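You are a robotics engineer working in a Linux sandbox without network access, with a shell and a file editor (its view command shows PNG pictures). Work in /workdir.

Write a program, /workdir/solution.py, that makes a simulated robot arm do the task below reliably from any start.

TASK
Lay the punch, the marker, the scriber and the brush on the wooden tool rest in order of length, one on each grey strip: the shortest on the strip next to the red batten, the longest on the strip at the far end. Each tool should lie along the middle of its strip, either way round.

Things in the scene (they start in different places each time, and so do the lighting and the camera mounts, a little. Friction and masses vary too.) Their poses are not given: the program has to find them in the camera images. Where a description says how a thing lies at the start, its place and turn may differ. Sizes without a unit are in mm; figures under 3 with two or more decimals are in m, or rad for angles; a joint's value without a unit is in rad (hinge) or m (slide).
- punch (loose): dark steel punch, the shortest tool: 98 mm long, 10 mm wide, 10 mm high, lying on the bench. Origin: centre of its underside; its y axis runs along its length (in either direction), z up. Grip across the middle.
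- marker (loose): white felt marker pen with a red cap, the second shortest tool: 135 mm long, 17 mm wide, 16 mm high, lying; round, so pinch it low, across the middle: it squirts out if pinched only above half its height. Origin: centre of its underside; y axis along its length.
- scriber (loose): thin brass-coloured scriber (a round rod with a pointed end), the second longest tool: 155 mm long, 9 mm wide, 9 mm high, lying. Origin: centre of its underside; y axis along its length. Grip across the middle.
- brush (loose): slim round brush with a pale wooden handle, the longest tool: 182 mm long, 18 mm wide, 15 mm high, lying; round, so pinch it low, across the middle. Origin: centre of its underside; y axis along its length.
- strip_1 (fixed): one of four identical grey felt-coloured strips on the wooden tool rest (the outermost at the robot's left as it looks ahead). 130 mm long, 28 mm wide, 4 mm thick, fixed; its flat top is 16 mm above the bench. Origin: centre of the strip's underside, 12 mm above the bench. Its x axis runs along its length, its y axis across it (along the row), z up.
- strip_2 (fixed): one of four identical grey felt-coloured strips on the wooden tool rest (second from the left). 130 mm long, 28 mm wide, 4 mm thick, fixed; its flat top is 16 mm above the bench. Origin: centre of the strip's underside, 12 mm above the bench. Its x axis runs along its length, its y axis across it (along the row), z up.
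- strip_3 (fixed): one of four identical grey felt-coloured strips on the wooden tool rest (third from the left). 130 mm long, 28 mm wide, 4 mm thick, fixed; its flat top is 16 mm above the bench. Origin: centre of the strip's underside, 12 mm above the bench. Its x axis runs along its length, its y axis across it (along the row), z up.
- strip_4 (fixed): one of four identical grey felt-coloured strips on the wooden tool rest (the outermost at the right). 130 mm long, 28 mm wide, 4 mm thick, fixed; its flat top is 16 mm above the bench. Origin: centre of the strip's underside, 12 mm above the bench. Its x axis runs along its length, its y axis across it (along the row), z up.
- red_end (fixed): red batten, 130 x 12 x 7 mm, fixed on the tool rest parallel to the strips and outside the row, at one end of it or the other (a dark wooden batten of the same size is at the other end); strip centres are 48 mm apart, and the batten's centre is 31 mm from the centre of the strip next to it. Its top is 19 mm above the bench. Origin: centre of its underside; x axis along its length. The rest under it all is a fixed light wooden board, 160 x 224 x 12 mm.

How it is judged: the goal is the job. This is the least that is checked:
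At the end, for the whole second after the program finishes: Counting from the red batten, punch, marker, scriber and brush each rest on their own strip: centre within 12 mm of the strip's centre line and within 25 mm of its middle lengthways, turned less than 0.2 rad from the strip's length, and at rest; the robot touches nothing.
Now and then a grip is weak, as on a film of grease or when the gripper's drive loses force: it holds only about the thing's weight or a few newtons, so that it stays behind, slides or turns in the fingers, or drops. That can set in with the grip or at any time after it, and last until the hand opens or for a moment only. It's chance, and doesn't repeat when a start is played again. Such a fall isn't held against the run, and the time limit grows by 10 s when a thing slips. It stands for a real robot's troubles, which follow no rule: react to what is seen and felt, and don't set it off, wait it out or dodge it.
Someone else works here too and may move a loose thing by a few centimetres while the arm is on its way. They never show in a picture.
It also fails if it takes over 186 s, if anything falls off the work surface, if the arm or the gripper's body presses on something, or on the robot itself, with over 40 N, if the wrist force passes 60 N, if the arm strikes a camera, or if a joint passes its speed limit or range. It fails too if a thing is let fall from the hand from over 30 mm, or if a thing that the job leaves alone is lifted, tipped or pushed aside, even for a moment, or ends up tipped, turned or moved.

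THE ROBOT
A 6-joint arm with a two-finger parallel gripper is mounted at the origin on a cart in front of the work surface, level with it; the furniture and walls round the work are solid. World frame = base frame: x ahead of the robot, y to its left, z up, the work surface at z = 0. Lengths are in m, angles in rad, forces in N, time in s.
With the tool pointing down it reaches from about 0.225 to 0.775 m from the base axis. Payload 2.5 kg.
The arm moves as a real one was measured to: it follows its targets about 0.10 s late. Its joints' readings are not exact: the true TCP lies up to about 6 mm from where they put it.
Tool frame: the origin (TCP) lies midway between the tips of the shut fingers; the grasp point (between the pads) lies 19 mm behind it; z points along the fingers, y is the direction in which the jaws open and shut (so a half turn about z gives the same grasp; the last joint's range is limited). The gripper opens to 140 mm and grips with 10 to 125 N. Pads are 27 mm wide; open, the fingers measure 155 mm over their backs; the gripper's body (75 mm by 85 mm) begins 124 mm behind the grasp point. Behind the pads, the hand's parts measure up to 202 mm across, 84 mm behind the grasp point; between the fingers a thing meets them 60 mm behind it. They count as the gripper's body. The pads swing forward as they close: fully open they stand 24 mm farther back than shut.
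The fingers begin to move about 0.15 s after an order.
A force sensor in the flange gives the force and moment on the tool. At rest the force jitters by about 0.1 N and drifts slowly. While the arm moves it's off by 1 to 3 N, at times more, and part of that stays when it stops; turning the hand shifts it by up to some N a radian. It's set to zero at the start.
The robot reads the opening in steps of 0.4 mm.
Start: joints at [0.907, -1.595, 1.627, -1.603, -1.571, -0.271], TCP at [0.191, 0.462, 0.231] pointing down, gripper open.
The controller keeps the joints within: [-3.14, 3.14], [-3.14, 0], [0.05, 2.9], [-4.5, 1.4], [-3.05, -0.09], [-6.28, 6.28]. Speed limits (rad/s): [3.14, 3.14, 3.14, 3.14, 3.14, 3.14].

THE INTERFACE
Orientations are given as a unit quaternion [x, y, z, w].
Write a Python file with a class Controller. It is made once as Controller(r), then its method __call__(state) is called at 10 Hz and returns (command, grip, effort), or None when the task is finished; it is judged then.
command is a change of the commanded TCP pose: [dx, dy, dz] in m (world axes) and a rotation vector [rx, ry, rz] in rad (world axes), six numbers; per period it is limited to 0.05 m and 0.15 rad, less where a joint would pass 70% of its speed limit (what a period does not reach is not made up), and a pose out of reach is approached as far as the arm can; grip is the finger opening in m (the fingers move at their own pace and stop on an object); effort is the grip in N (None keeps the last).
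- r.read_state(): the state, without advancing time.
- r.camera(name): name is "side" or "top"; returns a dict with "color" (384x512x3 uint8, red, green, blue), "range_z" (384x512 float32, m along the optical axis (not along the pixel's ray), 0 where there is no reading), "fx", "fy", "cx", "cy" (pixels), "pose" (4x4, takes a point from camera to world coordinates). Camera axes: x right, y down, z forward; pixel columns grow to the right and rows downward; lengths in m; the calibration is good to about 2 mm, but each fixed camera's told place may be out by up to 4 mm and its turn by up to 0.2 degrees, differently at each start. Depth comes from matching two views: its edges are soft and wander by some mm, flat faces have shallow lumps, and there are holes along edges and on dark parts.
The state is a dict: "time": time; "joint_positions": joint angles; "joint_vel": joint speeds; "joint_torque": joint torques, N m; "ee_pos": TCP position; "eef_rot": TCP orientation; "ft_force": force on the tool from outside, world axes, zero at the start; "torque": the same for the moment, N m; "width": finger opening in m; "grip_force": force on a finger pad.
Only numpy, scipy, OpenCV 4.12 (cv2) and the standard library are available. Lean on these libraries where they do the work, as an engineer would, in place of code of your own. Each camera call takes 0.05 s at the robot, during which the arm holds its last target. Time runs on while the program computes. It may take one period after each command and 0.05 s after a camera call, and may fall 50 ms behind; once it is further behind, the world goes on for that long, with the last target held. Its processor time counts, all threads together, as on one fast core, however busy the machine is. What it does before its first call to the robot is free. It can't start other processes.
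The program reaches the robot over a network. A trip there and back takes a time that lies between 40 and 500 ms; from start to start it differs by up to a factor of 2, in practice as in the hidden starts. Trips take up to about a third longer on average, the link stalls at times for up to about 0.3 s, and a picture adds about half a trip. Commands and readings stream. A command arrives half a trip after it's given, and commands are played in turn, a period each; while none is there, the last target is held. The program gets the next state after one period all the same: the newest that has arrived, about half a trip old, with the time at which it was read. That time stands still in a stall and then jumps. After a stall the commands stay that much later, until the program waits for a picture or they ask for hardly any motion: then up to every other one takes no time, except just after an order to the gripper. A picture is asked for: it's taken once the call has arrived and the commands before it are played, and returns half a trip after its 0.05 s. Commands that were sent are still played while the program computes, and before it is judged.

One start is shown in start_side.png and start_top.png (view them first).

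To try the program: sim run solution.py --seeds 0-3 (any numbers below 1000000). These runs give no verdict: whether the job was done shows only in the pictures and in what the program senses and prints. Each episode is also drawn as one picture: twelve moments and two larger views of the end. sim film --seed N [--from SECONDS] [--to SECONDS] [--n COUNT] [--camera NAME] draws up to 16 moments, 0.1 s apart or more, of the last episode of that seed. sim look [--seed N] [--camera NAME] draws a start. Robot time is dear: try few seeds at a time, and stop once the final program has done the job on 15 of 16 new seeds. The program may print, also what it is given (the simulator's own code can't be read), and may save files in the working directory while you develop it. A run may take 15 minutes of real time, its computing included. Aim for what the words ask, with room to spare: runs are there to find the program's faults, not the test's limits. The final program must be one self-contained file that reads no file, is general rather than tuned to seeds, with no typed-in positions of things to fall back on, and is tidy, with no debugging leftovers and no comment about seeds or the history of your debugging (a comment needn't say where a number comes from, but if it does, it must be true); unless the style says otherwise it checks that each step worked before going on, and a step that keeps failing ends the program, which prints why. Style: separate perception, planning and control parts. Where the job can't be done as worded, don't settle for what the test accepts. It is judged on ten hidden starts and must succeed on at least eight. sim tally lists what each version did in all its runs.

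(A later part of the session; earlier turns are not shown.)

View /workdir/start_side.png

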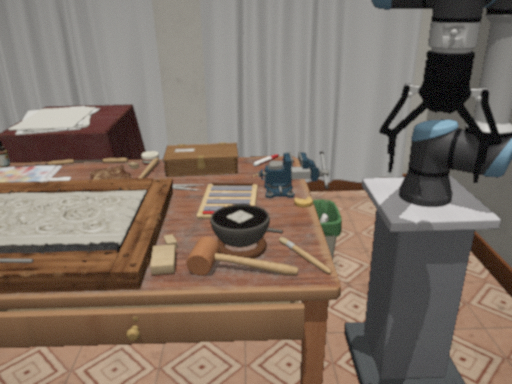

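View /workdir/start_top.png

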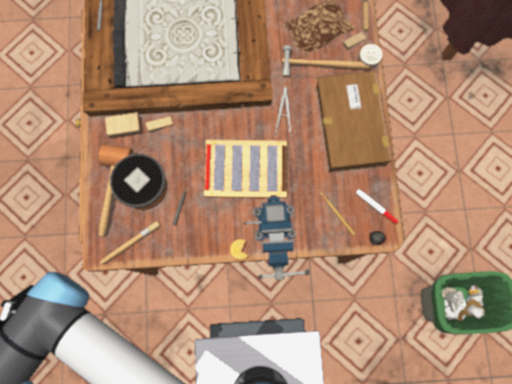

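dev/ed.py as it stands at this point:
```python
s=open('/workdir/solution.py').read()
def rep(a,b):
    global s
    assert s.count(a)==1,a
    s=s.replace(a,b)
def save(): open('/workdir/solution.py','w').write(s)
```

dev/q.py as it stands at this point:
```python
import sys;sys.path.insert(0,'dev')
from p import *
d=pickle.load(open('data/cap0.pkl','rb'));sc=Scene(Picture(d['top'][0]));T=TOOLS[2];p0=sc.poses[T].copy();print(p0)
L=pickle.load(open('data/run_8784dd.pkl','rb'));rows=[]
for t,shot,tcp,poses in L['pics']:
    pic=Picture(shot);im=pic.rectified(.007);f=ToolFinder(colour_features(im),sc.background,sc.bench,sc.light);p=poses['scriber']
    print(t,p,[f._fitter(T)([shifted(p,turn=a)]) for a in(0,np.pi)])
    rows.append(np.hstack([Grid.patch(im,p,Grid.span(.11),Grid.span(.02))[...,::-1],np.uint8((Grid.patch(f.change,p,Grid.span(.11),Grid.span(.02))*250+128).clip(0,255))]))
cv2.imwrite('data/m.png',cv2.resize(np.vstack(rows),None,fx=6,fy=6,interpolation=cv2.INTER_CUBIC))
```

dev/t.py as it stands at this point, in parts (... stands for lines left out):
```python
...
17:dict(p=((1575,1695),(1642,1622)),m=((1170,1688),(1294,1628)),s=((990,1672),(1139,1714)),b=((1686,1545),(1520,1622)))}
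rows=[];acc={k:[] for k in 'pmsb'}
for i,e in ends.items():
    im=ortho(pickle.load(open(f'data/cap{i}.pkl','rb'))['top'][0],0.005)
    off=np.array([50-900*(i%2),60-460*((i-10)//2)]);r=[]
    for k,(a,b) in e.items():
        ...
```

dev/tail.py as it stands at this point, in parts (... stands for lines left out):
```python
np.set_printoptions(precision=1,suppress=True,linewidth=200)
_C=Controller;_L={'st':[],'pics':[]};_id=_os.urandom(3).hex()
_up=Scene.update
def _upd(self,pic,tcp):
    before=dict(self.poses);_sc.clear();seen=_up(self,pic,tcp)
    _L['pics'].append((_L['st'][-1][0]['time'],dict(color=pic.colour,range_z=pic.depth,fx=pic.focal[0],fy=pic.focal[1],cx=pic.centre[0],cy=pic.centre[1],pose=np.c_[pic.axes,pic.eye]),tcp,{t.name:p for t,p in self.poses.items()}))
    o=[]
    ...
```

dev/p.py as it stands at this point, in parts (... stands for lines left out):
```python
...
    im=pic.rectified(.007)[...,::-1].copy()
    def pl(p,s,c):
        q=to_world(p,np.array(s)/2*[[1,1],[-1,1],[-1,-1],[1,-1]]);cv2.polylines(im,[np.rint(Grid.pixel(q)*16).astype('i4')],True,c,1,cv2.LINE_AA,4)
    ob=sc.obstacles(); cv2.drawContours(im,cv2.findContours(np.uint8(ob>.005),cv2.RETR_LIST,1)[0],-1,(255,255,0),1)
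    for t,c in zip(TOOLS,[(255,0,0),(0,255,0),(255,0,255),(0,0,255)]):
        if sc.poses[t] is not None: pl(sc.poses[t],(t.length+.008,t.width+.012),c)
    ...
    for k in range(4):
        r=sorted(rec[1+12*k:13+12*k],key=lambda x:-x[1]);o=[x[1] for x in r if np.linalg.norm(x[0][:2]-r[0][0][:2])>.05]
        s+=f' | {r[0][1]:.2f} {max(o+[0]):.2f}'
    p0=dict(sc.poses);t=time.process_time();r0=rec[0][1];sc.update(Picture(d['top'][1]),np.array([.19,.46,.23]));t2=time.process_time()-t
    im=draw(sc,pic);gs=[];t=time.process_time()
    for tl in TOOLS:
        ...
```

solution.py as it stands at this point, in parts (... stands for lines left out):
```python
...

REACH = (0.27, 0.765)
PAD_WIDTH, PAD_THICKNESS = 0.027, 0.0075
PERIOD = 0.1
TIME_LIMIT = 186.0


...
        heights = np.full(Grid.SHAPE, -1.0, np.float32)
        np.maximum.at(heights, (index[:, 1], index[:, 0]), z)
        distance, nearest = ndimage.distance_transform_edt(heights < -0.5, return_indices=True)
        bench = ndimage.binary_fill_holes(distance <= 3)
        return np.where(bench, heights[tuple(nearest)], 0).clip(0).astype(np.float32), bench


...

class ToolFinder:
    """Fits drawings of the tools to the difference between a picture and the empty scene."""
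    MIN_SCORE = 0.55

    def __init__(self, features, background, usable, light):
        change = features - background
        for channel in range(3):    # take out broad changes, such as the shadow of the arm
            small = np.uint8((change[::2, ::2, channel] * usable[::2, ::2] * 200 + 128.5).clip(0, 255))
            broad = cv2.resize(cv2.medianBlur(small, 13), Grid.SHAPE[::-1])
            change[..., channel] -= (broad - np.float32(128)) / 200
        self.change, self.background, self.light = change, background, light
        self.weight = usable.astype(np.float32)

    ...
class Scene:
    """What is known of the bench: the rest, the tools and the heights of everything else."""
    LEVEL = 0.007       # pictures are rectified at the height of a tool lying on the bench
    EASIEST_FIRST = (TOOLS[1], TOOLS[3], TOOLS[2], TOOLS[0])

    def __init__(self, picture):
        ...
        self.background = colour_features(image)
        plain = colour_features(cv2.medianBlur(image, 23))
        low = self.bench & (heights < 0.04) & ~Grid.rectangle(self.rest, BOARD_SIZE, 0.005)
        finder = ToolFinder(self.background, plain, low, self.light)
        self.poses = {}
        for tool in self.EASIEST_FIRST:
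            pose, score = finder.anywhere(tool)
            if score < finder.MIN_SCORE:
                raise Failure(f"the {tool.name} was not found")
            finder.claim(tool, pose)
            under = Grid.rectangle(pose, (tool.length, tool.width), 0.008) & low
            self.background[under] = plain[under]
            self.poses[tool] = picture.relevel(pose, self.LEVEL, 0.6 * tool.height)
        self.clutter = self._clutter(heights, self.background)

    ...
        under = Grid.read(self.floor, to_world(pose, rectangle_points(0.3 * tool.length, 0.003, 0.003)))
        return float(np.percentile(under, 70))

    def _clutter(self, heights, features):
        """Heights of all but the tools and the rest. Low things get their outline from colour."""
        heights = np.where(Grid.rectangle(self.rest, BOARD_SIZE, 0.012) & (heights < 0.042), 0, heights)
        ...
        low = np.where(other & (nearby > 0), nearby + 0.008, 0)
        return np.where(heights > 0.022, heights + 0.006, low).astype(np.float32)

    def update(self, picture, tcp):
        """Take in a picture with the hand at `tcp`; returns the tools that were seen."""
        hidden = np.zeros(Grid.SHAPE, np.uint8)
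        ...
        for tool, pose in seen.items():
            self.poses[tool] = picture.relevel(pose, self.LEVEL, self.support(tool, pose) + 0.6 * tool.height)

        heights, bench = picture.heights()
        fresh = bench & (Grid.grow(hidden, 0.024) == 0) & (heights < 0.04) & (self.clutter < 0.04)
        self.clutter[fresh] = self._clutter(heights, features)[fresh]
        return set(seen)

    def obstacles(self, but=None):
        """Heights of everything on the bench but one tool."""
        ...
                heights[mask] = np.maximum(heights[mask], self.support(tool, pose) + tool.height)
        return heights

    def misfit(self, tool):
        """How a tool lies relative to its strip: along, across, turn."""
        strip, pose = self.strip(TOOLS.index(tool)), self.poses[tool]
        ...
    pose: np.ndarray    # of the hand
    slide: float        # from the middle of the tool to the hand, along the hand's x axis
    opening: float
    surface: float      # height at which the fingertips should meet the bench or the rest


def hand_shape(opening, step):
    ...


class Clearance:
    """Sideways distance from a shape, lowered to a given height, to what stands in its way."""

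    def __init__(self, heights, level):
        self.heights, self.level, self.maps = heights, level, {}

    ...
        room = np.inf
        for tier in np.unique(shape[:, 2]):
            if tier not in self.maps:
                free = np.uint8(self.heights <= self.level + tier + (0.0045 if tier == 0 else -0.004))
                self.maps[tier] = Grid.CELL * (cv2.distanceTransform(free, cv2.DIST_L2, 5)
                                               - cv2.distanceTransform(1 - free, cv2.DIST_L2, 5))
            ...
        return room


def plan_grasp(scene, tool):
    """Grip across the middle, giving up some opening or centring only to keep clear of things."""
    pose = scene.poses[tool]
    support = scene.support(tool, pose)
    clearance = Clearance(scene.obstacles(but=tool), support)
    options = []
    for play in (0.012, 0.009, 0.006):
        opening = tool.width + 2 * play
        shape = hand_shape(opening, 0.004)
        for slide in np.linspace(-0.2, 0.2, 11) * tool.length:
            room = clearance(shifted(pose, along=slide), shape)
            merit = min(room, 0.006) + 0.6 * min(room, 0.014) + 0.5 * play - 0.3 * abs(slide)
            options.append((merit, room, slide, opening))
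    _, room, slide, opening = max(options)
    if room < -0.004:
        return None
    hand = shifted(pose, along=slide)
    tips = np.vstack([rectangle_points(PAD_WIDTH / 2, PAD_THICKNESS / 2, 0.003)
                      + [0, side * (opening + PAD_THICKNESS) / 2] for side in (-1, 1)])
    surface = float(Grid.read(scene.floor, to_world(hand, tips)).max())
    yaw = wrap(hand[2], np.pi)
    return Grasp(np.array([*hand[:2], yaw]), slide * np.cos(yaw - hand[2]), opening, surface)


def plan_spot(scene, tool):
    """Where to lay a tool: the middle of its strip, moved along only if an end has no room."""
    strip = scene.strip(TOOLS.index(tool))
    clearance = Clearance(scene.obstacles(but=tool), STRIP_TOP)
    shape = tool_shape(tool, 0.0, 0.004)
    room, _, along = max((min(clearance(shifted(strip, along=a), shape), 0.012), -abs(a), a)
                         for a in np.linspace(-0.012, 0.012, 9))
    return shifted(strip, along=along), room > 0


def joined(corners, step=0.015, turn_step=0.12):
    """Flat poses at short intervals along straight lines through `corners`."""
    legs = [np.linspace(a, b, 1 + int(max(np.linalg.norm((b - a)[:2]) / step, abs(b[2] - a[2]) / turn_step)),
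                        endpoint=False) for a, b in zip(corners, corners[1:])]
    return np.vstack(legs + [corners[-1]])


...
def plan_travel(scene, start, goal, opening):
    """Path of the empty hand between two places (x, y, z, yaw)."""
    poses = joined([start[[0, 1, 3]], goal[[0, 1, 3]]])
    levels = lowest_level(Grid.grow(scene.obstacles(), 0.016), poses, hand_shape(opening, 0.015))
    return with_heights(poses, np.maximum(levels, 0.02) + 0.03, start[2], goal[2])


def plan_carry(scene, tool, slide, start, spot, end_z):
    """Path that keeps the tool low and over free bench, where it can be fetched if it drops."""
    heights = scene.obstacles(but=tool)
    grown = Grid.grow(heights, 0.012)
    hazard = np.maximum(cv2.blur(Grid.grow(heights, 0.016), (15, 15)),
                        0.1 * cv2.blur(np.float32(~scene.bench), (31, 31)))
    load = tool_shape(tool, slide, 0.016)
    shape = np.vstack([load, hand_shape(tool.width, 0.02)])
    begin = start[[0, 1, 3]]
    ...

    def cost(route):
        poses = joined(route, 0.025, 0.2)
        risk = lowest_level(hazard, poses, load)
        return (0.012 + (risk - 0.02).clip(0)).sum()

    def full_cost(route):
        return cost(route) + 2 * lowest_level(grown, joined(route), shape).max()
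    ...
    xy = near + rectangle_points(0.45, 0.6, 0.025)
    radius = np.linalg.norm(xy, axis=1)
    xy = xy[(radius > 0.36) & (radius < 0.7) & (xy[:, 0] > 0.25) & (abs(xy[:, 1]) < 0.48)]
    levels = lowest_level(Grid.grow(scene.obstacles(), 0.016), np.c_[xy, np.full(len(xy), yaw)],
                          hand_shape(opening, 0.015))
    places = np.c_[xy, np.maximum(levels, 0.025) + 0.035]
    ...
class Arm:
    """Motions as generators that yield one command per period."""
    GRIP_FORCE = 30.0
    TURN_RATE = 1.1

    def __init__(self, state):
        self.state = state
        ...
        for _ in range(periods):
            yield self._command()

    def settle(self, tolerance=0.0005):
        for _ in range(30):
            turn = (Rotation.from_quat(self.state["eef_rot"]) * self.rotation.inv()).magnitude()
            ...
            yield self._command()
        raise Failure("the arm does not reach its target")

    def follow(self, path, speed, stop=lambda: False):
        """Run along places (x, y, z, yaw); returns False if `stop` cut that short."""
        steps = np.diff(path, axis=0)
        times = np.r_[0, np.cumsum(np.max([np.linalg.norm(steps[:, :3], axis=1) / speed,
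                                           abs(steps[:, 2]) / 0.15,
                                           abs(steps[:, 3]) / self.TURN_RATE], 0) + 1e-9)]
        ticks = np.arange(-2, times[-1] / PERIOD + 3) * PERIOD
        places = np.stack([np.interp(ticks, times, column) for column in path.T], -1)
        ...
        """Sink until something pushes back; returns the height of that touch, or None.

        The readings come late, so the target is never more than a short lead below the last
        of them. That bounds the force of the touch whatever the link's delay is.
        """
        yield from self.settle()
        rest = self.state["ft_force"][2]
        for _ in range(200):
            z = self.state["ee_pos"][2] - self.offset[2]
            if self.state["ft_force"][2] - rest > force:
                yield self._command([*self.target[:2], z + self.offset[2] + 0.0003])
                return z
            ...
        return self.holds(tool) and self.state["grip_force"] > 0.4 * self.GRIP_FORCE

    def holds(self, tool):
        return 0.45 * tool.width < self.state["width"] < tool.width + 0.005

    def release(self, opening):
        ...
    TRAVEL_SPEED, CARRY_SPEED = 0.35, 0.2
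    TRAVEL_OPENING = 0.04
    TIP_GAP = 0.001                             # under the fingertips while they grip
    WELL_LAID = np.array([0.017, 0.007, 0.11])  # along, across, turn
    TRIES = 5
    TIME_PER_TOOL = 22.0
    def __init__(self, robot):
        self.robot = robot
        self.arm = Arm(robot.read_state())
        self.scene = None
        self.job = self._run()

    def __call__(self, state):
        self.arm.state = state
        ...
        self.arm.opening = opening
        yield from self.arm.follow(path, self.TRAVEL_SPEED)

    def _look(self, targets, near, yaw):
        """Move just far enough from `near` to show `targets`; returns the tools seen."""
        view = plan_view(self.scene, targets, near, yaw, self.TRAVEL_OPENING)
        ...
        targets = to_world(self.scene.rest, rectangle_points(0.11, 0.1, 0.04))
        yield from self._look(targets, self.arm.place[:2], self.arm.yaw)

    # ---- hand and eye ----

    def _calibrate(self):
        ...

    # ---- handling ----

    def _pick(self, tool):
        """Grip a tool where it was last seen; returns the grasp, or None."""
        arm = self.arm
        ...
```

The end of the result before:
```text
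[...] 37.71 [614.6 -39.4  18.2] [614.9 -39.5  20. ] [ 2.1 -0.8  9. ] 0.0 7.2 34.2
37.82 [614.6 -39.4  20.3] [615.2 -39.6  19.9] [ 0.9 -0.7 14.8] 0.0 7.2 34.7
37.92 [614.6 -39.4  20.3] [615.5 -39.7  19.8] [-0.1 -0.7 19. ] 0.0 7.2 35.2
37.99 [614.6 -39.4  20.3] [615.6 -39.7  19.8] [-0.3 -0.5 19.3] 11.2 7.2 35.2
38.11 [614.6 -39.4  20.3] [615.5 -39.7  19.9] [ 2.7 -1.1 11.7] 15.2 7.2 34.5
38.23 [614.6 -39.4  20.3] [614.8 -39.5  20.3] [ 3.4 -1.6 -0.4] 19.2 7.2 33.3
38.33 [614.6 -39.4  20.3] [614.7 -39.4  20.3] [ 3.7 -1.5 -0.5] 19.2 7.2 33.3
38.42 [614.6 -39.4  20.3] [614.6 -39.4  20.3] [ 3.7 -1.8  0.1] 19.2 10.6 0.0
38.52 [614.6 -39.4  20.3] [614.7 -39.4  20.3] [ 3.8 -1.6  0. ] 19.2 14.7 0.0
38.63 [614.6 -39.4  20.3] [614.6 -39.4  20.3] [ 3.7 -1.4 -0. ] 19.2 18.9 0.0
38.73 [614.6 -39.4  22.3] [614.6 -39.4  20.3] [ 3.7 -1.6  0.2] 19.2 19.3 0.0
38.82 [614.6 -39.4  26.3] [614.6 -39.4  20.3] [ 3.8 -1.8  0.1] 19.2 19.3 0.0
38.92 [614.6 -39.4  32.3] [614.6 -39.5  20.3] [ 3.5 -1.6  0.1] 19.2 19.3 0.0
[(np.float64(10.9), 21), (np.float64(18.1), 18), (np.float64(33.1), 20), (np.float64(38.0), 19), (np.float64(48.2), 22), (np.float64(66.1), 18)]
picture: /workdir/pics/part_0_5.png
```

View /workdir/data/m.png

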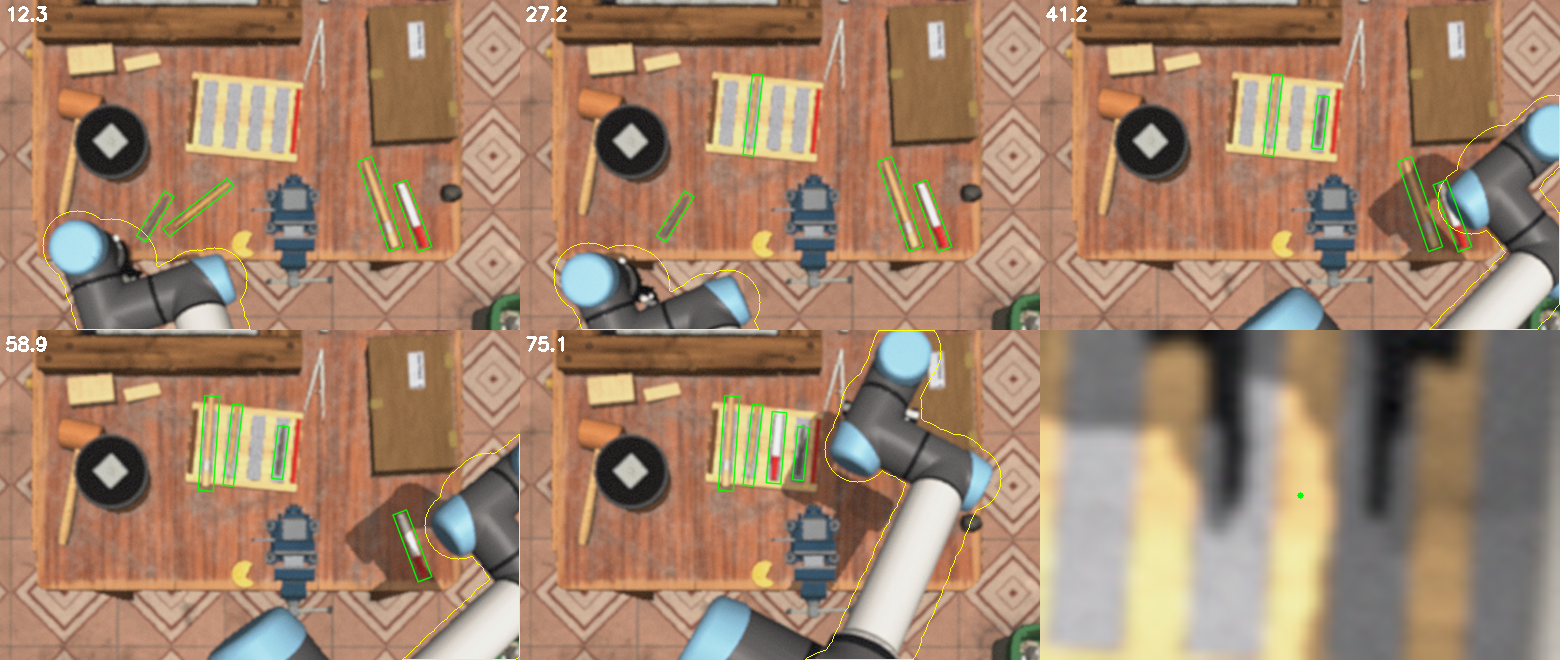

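```bash
cd /workdir; python3 - <<'E'
import sys;sys.path.insert(0,'dev')
import ed
from ed import rep,save
def cut(a,b,new):
    s=ed.s;i=s.index(a);j=s.index(b,i) if b else len(s);ed.s=s[:i]+new+s[j:]
# ---- perception
rep('''        bench = ndimage.binary_fill_holes(distance <= 3)
''','''        regions, _ = ndimage.label(distance <= 3)
        bench = ndimage.binary_fill_holes(regions == 1 + np.bincount(regions.ravel())[1:].argmax())
''')
rep('''    MIN_SCORE = 0.55

    def __init__(self, features, background, usable, light):
''','''
    def __init__(self, features, background, shade, usable, light):
''')
rep("self.change, self.background, self.light = change, background, light","self.change, self.background, self.light = change, background + shade, light")
rep('''    EASIEST_FIRST = (''','''    GOOD_FIT, POOR_FIT = 0.72, 0.55
    EASIEST_FIRST = (''')
rep('''        finder = ToolFinder(self.background, plain, low, self.light)
''','''        self.shade = np.zeros_like(plain)   # brightness that shadows take from this picture
        self.shade[..., 0] = (colour_features(self.bench_colour)[0] - 0.06 - plain[..., 0]).clip(0, 0.3)
        finder = ToolFinder(self.background, plain, self.shade, low, self.light)
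''')
rep("if score < finder.MIN_SCORE:","if score < self.POOR_FIT:")
cut("    def update(self","        heights, bench = picture.heights()\n        fresh",'''    def update(self, picture, tcp, least_score):
        """Take in a picture with the hand at `tcp`; returns the tools that were seen in full."""
        hidden = np.zeros(Grid.SHAPE, np.uint8)
        for x, y, radius in arm_outline(tcp[None], picture.eye)[0]:
            cv2.circle(hidden, np.rint(Grid.pixel(np.array([x, y]))).astype(int).tolist(),
                       round(radius / Grid.CELL), 1, -1)
        features = colour_features(picture.rectified(self.LEVEL))
        finder = ToolFinder(features, self.background, self.shade, self.bench & (hidden == 0), self.light)

        def in_view(tool, pose):
            return hidden[Grid.rectangle(pose, (tool.length, tool.width), 0.004)].mean() < 0.03

        found, missing = {}, []
        for tool in self.EASIEST_FIRST:
            pose = self.poses[tool]
            if pose is not None:
                pose = picture.relevel(pose, self._level(tool, pose), self.LEVEL)
                if not in_view(tool, pose):
                    finder.claim(tool, pose)
                    continue
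                pose, score = finder.near(tool, pose)
                if score > self.GOOD_FIT:
                    finder.claim(tool, pose)
                    found[tool] = pose
                    continue
            missing.append(tool)
        for tool in missing:
            pose, score = finder.anywhere(tool)
            self.poses[tool] = None
            if score > least_score:
                finder.claim(tool, pose)
                found[tool] = pose
        for tool, pose in found.items():
            self.poses[tool] = picture.relevel(pose, self.LEVEL, self._level(tool, pose))

''')
rep("        return set(seen)\n","        return {tool for tool, pose in found.items() if in_view(tool, pose)}\n")
rep("picture.relevel(pose, self.LEVEL, 0.6 * tool.height)","picture.relevel(pose, self.LEVEL, self._level(tool, pose))")
rep('''    def _clutter(self''','''    def _level(self, tool, pose):
        """Height of a tool's outline as the camera sees it."""
        return self.support(tool, pose) + 0.6 * tool.height

    def _clutter(self''')
rep('''    def misfit(self''','''    def airspace(self, but=None):
        """Obstacles for moving about. Thin parts that stick out over the floor give no depth,
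        so beyond the bench's edge anything near a tall thing counts as just as tall."""
        overhang = ndimage.maximum_filter(self.clutter, round(0.16 / Grid.CELL))
        return np.where(self.bench, self.obstacles(but), overhang)

    def misfit(self''')
# ---- planning
rep('''    surface: float      # height at which the fingertips should meet the bench or the rest
''','''    landing: float      # height of the surface under the open fingertips
    surface: float      # highest surface that they pass over as they close
''')
cut("def plan_grasp","def joined",'''def plan_grasp(scene, tool):
    """Grip across the middle, giving up some opening or centring only to keep clear of things."""
    pose = scene.poses[tool]
    support = scene.support(tool, pose)
    clearance = Clearance(scene.obstacles(but=tool), support)
    floor = np.where(scene.floor > support + Clearance.STEP, support, scene.floor)
    options = []
    for play in (0.012, 0.009, 0.006, 0.004):
        opening = tool.width + 2 * play
        shape = hand_shape(opening, 0.004)
        swept = rectangle_points(PAD_WIDTH / 2 + 0.002, opening / 2 + PAD_THICKNESS + 0.002, 0.002)
        tips = abs(swept[:, 1]) > opening / 2
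        for slide in np.linspace(-0.2, 0.2, 11) * tool.length:
            hand = shifted(pose, along=slide)
            room, under = clearance(hand, shape), Grid.read(floor, to_world(hand, swept))
            merit = (min(room, 0.006) + 0.6 * min(room, 0.014) + 0.5 * play - 0.3 * abs(slide)
                     - max(under.max() - support, 0))
            yaw = wrap(hand[2], np.pi)
            options.append((merit, room, Grasp(np.array([*hand[:2], yaw]), slide * np.cos(yaw - hand[2]),
                                               opening, float(under[tips].max()), float(under.max()))))
    _, room, grasp = max(options, key=lambda option: option[0])
    return grasp if room > -0.003 and REACH[0] < np.linalg.norm(grasp.pose[:2]) < REACH[1] else None


def plan_spot(scene, tool):
    """Where to lay a tool, and whether that place is free.

    It is the middle of the strip, moved along only if an end of the tool lacks room.
    """
    strip = scene.strip(TOOLS.index(tool))
    clearance = Clearance(scene.obstacles(but=tool), STRIP_TOP)
    shape = np.vstack([tool_shape(tool, 0.0, 0.004), hand_shape(tool.width + RELEASE_PLAY, 0.004)])
    rooms = {along: min(clearance(shifted(strip, along=along), shape), 0.012)
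             for along in np.linspace(-0.012, 0.012, 9)}
    along = max(rooms, key=lambda a: rooms[a] - 0.3 * abs(a))
    return shifted(strip, along=along), rooms[along] > 0


''')
rep('''to what stands in its way."""
''','''to what stands in its way."""
    STEP = 0.0045   # the fingertips can pass over a rise of this much and still grip
''')
rep("(0.0045 if tier == 0 else -0.004)","(self.STEP if tier == 0 else -0.004)")
rep('''PERIOD = 0.1
''','''RELEASE_PLAY = 0.012            # how much wider the fingers open to let go
PERIOD = 0.1
''')
rep("levels = lowest_level(Grid.grow(scene.obstacles(), 0.016), poses,","levels = lowest_level(Grid.grow(scene.airspace(), 0.016), poses,")
rep("levels = lowest_level(Grid.grow(scene.obstacles(), 0.016), np.c_","levels = lowest_level(Grid.grow(scene.airspace(), 0.016), np.c_")
cut('''    heights = scene.obstacles(but=tool)
    grown''',"    load = tool_shape",'''    grown = Grid.grow(scene.airspace(but=tool), 0.012)
    things = np.where(scene.obstacles(but=tool) > scene.floor, np.float32(0.02), np.float32(0))
    things = np.where(scene.clutter > 0, scene.clutter + 0.03, things)
    hazard = np.maximum(cv2.blur(Grid.grow(things, 0.016), (15, 15)),
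                        0.1 * cv2.blur(np.float32(~scene.bench), (31, 31)))
    gutter = Grid.rectangle(scene.rest, BOARD_SIZE, 0.02) & ~Grid.rectangle(scene.rest, BOARD_SIZE, -0.01)
''')
rep('''        risk = lowest_level(hazard, poses, load)
        return (0.012 + (risk - 0.02).clip(0)).sum()
''','''        alongside = Grid.read(gutter, to_world(poses[:, None], load[:, :2])).mean(1)  # no room for a finger
        return (0.012 + lowest_level(hazard, poses, load) + 0.06 * (alongside - 0.4).clip(0)).sum()
''')
# ---- control
cut("    def settle(","    def follow",'''    def settle(self):
        """Wait for the arm to arrive; returns False if it does not."""
        for _ in range(25):
            turn = (Rotation.from_quat(self.state["eef_rot"]) * self.rotation.inv()).magnitude()
            if np.linalg.norm(self.state["ee_pos"] - self.target) < 0.0005 and turn < 0.01:
                return True
            yield self._command()
        return False

''')
rep('''                                           abs(steps[:, 3]) / self.TURN_RATE], 0) + 1e-9)]''','''                                           abs(swings) / self.SWING_RATE,
                                           abs(steps[:, 3]) / self.TURN_RATE], 0) + 1e-9)]''')
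rep('''        steps = np.diff(path, axis=0)
''','''        steps, swings = np.diff(path, axis=0), np.diff(np.arctan2(path[:, 1], path[:, 0]))
''')
rep("    TURN_RATE = 1.1\n","    TURN_RATE, SWING_RATE = 1.1, 0.75   # of the hand, and of the arm about its base\n")
rep('''        yield from self.settle()
        rest = ''','''        if not (yield from self.settle()):
            return self.state["ee_pos"][2] - self.offset[2]
        unloaded = ''')
rep('["ft_force"][2] - rest > force','["ft_force"][2] - unloaded > force')
rep('''        of them. That bounds the force of the touch whatever the link's delay is.
''','''        of them, and shorter still below `careful_z`. That bounds the force of the touch
        whatever the link's delay is.
''')
rep("0.45 * tool.width < self.state","0.003 < self.state")
# ---- job
rep("np.array([0.017, 0.007, 0.11])","np.array([0.019, 0.007, 0.11])")
rep('''        self.scene = None
''','''        self.scene = None
        self.checked = set()    # tools seen since the hand last worked on the bench
''')
cut("    def _look(","    # ---- hand and eye",'''    def _look(self, targets, near, yaw, least_score=Scene.GOOD_FIT):
        """Move just far enough from `near` to show `targets`; returns the tools seen."""
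        view = plan_view(self.scene, targets, near, yaw, self.TRAVEL_OPENING)
        yield from self._travel(view, min(self.arm.opening, self.TRAVEL_OPENING))
        yield from self.arm.hold(1)
        seen = self.scene.update(Picture(self.robot.camera("top")), view[:3], least_score)
        self.checked |= seen
        return seen

    def _find(self, tool, around):
        """Get a fresh pose of a tool: from close by if possible, else with more and more in view."""
        scene = self.scene
        wider = [(around + rectangle_points(0.12, 0.12, 0.04), Scene.GOOD_FIT),
                 (Grid.POINTS[::20, ::20][scene.bench[::20, ::20]], Scene.POOR_FIT)]
        for _ in range(4):
            pose = scene.poses[tool]
            if pose is not None:
                targets = to_world(pose, rectangle_points(tool.length / 2 + 0.015, 0.02, 0.02))
                seen = yield from self._look(targets, pose[:2], wrap(pose[2], np.pi))
            elif wider:
                targets, least_score = wider.pop(0)
                seen = yield from self._look(targets, around, self.arm.yaw, least_score)
            else:
                break
            if tool in seen:
                return True
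        return False

    def _inspect_rest(self):
        targets = to_world(self.scene.rest, rectangle_points(0.115, 0.1, 0.03))
        yield from self._look(targets, self.arm.place[:2], self.arm.yaw)

''')
cut("    def _pick(",None,'''    def _pick(self, tool, grasp):
        """Come down beside a tool and grip it just above the surface; returns whether that worked."""
        arm = self.arm
        self.checked.clear()
        setback = pad_setback(grasp.opening)
        expected = grasp.landing - setback
        above = grasp.surface + tool.height + 0.004
        yield from self._travel(np.array([*grasp.pose[:2], above, grasp.pose[2]]), grasp.opening)
        touch = yield from arm.feel_down(expected + 0.0015, expected - 0.007)
        if touch is None or touch > grasp.surface + 0.004:
            self._say(f"the fingers did not come down beside the {tool.name}")
            return False
        height = touch + setback
        if grasp.surface > 0:   # on the rest, stay above the edges of the strips
            height = max(height, grasp.surface)
        yield from arm.go_to_height(height + self.TIP_GAP)
        if (yield from arm.grip(tool)):
            return True
        self._say(f"no firm grip on the {tool.name}")
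        yield from arm.release(grasp.opening)
        return False

    def _put(self, tool, grasp):
        """Carry the gripped tool to its strip, set it down and let go."""
        arm, scene = self.arm, self.scene
        spot, _ = plan_spot(scene, tool)
        below_tips = self.TIP_GAP + max(grasp.surface - scene.support(tool, scene.poses[tool]), 0)
        expected = STRIP_TOP + below_tips
        shape = np.vstack([tool_shape(tool, 0.0, 0.004), hand_shape(tool.width, 0.004)])
        above = max(expected, lowest_level(scene.obstacles(but=tool), spot, shape) + below_tips) + 0.012
        path = plan_carry(scene, tool, grasp.slide, arm.place, spot, above)
        scene.poses[tool] = None
        if (yield from arm.follow(path, self.CARRY_SPEED, stop=lambda: not arm.holds(tool))):
            yield from arm.feel_down(expected, STRIP_TOP - 0.003, force=5.0)
        if not arm.holds(tool):
            self._say(f"the {tool.name} slipped out of the fingers")
            return
        yield from arm.hold(1)
        yield from arm.release(arm.state["width"] + RELEASE_PLAY)
        yield from arm.go_to_height(arm.place[2] + 0.02, 0.06)
        scene.poses[tool] = spot
        self._say(f"set down the {tool.name}")

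    def _is_laid(self, tool):
        return self.scene.poses[tool] is not None and (abs(self.scene.misfit(tool)) < self.WELL_LAID).all()

    def _urgency(self, tool):
        """Lost tools come first, then those whose strip is free, the nearest of them first."""
        pose = self.scene.poses[tool]
        if pose is None:
            return 0, 0.0
        return 1 if plan_spot(self.scene, tool)[1] else 2, np.linalg.norm(pose[:2] - self.arm.place[:2])

    def _lay_all(self):
        """Work on one tool after another until pictures show all four well laid."""
        scene, arm = self.scene, self.arm
        tries, put_off = dict.fromkeys(TOOLS, 0), dict.fromkeys(TOOLS, 0)
        last_known = {tool: scene.poses[tool][:2] for tool in TOOLS}
        while True:
            if all(map(self._is_laid, TOOLS)):
                yield from self._inspect_rest()
            waiting = ([tool for tool in TOOLS if not self._is_laid(tool)]
                       or [tool for tool in TOOLS if tool not in self.checked])
            if not waiting:
                return
            tool = min(waiting, key=lambda t: (tries[t] >= self.TRIES, put_off[t], *self._urgency(t)))
            if tries[tool] >= self.TRIES or arm.state["time"] > TIME_LIMIT - self.TIME_PER_TOOL:
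                yield from arm.go_to_height(max(arm.place[2], 0.06))
                raise Failure(("out of tries" if tries[tool] >= self.TRIES else "out of time")
                              + " with these not seen well laid: " + ", ".join(t.name for t in waiting))
            tries[tool] += 1

            if not (yield from self._find(tool, last_known[tool])):
                self._say(f"the {tool.name} is not to be seen")
                put_off[tool] += 1
                continue
            if self._is_laid(tool):
                continue
            last_known[tool] = scene.poses[tool][:2]
            grasp = plan_grasp(scene, tool)
            blocked = len(waiting) > 1 and not put_off[tool] and not plan_spot(scene, tool)[1]
            if grasp is None or blocked:
                self._say(f"no room to {'grip' if grasp is None else 'lay'} the {tool.name}")
                put_off[tool] += 1
            elif (yield from self._pick(tool, grasp)):
                yield from self._put(tool, grasp)
                last_known[tool] = arm.state["ee_pos"][:2] - arm.offset[:2]
''')
save()
E
sed -i 's/def _upd(self,pic,tcp):/def _upd(self,pic,tcp,ls):/; s/_up(self,pic,tcp)$/_up(self,pic,tcp,ls)/' dev/tail.py
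sed -i 's/np.array(\[.19,.46,.23\]))/np.array([.19,.46,.23]),.72)/; s/ob=sc.obstacles()/ob=sc.airspace()/' dev/p.py
OMP_NUM_THREADS=1 python3 dev/p.py
cat > dev/q.py <<'E'
import sys;sys.path.insert(0,'dev')
from p import *
rng=np.random.default_rng(0)
for i in range(18):
    d=pickle.load(open(f'data/cap{i}.pkl','rb'));sc=Scene(Picture(d['top'][0]));out=[]
    for T in (TOOLS[0],TOOLS[2],TOOLS[3]):
        pic=Picture(d['top'][0]);m=np.zeros((384,512),'f4');c=pic.project(np.r_[sc.poses[T][:2],0])+rng.normal(0,12,2)
        cv2.circle(m,c.astype(int).tolist(),25,1,-1);m=cv2.GaussianBlur(m,(0,0),.9)[...,None]
        pic.colour=np.uint8(pic.colour*(1-m*np.array([.47,.47,.45])))
        try:
            s2=Scene(pic);e=np.linalg.norm(s2.poses[T][:2]-sc.poses[T][:2])
            s2.update(Picture(d['top'][1]),np.array([.19,.46,.23]),.72)
            out.append((round(e*1e3),None if s2.poses[T] is None else round(np.linalg.norm(s2.poses[T][:2]-sc.poses[T][:2])*1e3)))
        except Failure as e: out.append(str(e))
    print(i,out)
E
OMP_NUM_THREADS=1 python3 dev/q.py
```

View /workdir/data/m.png

```text
cap0.pkl 2.51 0.29 0.19 rest 0.99  | 0.97 0.49 | 0.91 0.68 | 0.88 0.69 | 0.92 0.61 2.0 [(0, 12, 41, 0), (0, 12, 41, 0), (0, 12, 50, 0), (0, 12, 63, -9)]
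cap1.pkl 1.80 0.35 0.17 rest 1.00  | 0.95 0.24 | 0.91 0.66 | 0.91 0.73 | 0.92 0.66 0.7 [(0, 12, 41, 0), (0, 12, 41, 0), (0, 12, 41, 0), (0, 12, 41, 0)]
cap2.pkl 1.72 0.26 0.17 rest 0.99  | 0.94 0.23 | 0.91 0.69 | 0.93 0.71 | 0.84 0.65 0.2 [(0, 12, 41, 0), (0, 12, 61, 0), (0, 6, 41, 0), (0, 12, 82, -9)]
cap3.pkl 1.64 0.26 0.16 rest 0.99  | 0.97 0.52 | 0.91 0.66 | 0.91 0.69 | 0.90 0.65 1.0 [(0, 12, 41, 0), (0, 12, 41, 0), (0, 12, 49, 0), (0, 4, 41, 0)]
cap4.pkl 1.52 0.23 0.15 rest 0.99  | 0.96 0.27 | 0.86 0.68 | 0.92 0.73 | 0.90 0.61 0.3 [(0, 9, 41, 0), (0, 12, 41, 0), (0, 12, 41, 0), (0, 12, 41, 0)]
cap5.pkl 1.57 0.33 0.17 rest 0.99  | 0.96 0.24 | 0.89 0.66 | 0.92 0.72 | 0.94 0.65 1.9 [(0, 12, 41, 0), (0, 12, 41, 0), (0, 12, 47, 0), (0, 12, 41, 0)]
cap6.pkl 1.55 0.22 0.14 rest 0.99  | 0.96 0.40 | 0.90 0.65 | 0.93 0.69 | 0.93 0.64 0.8 [(0, 12, 41, 0), (0, 12, 41, 0), (0, 4, 51, 0), (0, 12, 62, 0)]
cap7.pkl 1.43 0.22 0.17 rest 1.00  | 0.95 0.23 | 0.89 0.67 | 0.93 0.70 | 0.94 0.61 0.9 [(0, 12, 41, 0), (0, 12, 41, 0), (0, 12, 41, 0), (0, 12, 41, 0)]
cap8.pkl 1.54 0.22 0.20 rest 0.99  | 0.96 0.28 | 0.91 0.67 | 0.92 0.70 | 0.92 0.56 0.3 [(0, 12, 41, 0), (0, 12, 41, 0), (-19, 4, 41, 0), (0, 12, 52, 0)]
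cap9.pkl 2.11 0.34 0.23 rest 1.00  | 0.96 0.29 | 0.90 0.63 | 0.91 0.74 | 0.92 0.69 1.9 [(0, 12, 41, 0), (0, 9, 41, 0), (0, 12, 41, 0), (0, 12, 49, 0)]
cap10.pkl 1.88 0.28 0.15 rest 0.99  | 0.96 0.25 | 0.87 0.69 | 0.94 0.73 | 0.85 0.62 0.3 [(0, 12, 41, 0), (0, 4, 41, 0), (0, 12, 41, 0), (0, 12, 41, 0)]
cap11.pkl 2.01 0.26 0.14 rest 0.97  | 0.93 0.26 | 0.89 0.74 | 0.93 0.71 | 0.94 0.63 0.4 [(0, 12, 41, 0), (0, 12, 41, 0), (0, 12, 41, 0), (0, 12, 49, 0)]
cap12.pkl 1.66 0.21 0.15 rest 1.00  | 0.93 0.22 | 0.91 0.67 | 0.89 0.71 | 0.92 0.58 0.7 [(0, 12, 41, 0), (0, 12, 41, 0), (0, 12, 41, 0), (0, 12, 41, 0)]
cap13.pkl 1.45 0.22 0.14 rest 0.99  | 0.95 0.27 | 0.91 0.70 | 0.93 0.72 | 0.94 0.65 0.6 [(0, 12, 41, 0), (0, 12, 41, 0), (0, 12, 41, 0), (0, 12, 41, 0)]
cap14.pkl 1.50 0.25 0.14 rest 0.99  | 0.97 0.52 | 0.88 0.68 | 0.93 0.74 | 0.94 0.67 1.6 [(0, 12, 41, 0), (0, 12, 52, 0), (0, 12, 41, 0), (0, 12, 47, 0)]
cap15.pkl 1.59 0.22 0.15 rest 1.00  | 0.93 0.34 | 0.91 0.66 | 0.94 0.74 | 0.94 0.65 0.2 [(0, 12, 41, 0), (0, 12, 41, 0), (0, 12, 41, 0), (-15, 12, 41, 0)]
cap16.pkl 1.61 0.28 0.14 rest 0.99  | 0.94 0.25 | 0.89 0.64 | 0.94 0.73 | 0.92 0.62 0.4 [(0, 12, 49, 0), (0, 12, 41, 0), (0, 12, 41, 0), (0, 12, 41, 0)]
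cap17.pkl 1.56 0.22 0.14 rest 1.00  | 0.97 0.30 | 0.92 0.67 | 0.90 0.72 | 0.91 0.64 1.7 [(0, 12, 41, 0), (0, 12, 41, 0), (0, 12, 41, 0), (0, 12, 41, 0)]
0 [(2, 2), (22, 5), (0, 2)]
1 [(0, 1), (0, 0), (0, 0)]
2 [(0, 0), (1, 0), (0, 0)]
3 [(0, 1), (1, 1), (0, 0)]
4 [(1, 1), (1, 0), (0, 0)]
5 [(2, 0), (2, 1), (0, 0)]
6 [(0, 0), (2, 3), (0, 0)]
7 [(0, 0), (1, 0), (0, 0)]
8 [(0, 0), (2, 2), (0, 0)]
9 [(0, 0), (2, 0), (0, 0)]
10 [(0, 3), (0, 0), (667, None)]
11 [(0, 0), (9, 2), (0, 0)]
12 [(0, 0), (3, 1), (0, 0)]
13 [(0, 0), (1, 1), (0, 0)]
14 [(0, 0), (1, 0), (1, 1)]
15 [(0, 0), (1, 0), (1, 1)]
16 [(0, 0), (1, 0), (1, 0)]
17 [(1, 1), (2, 0), (1, 1)]
```

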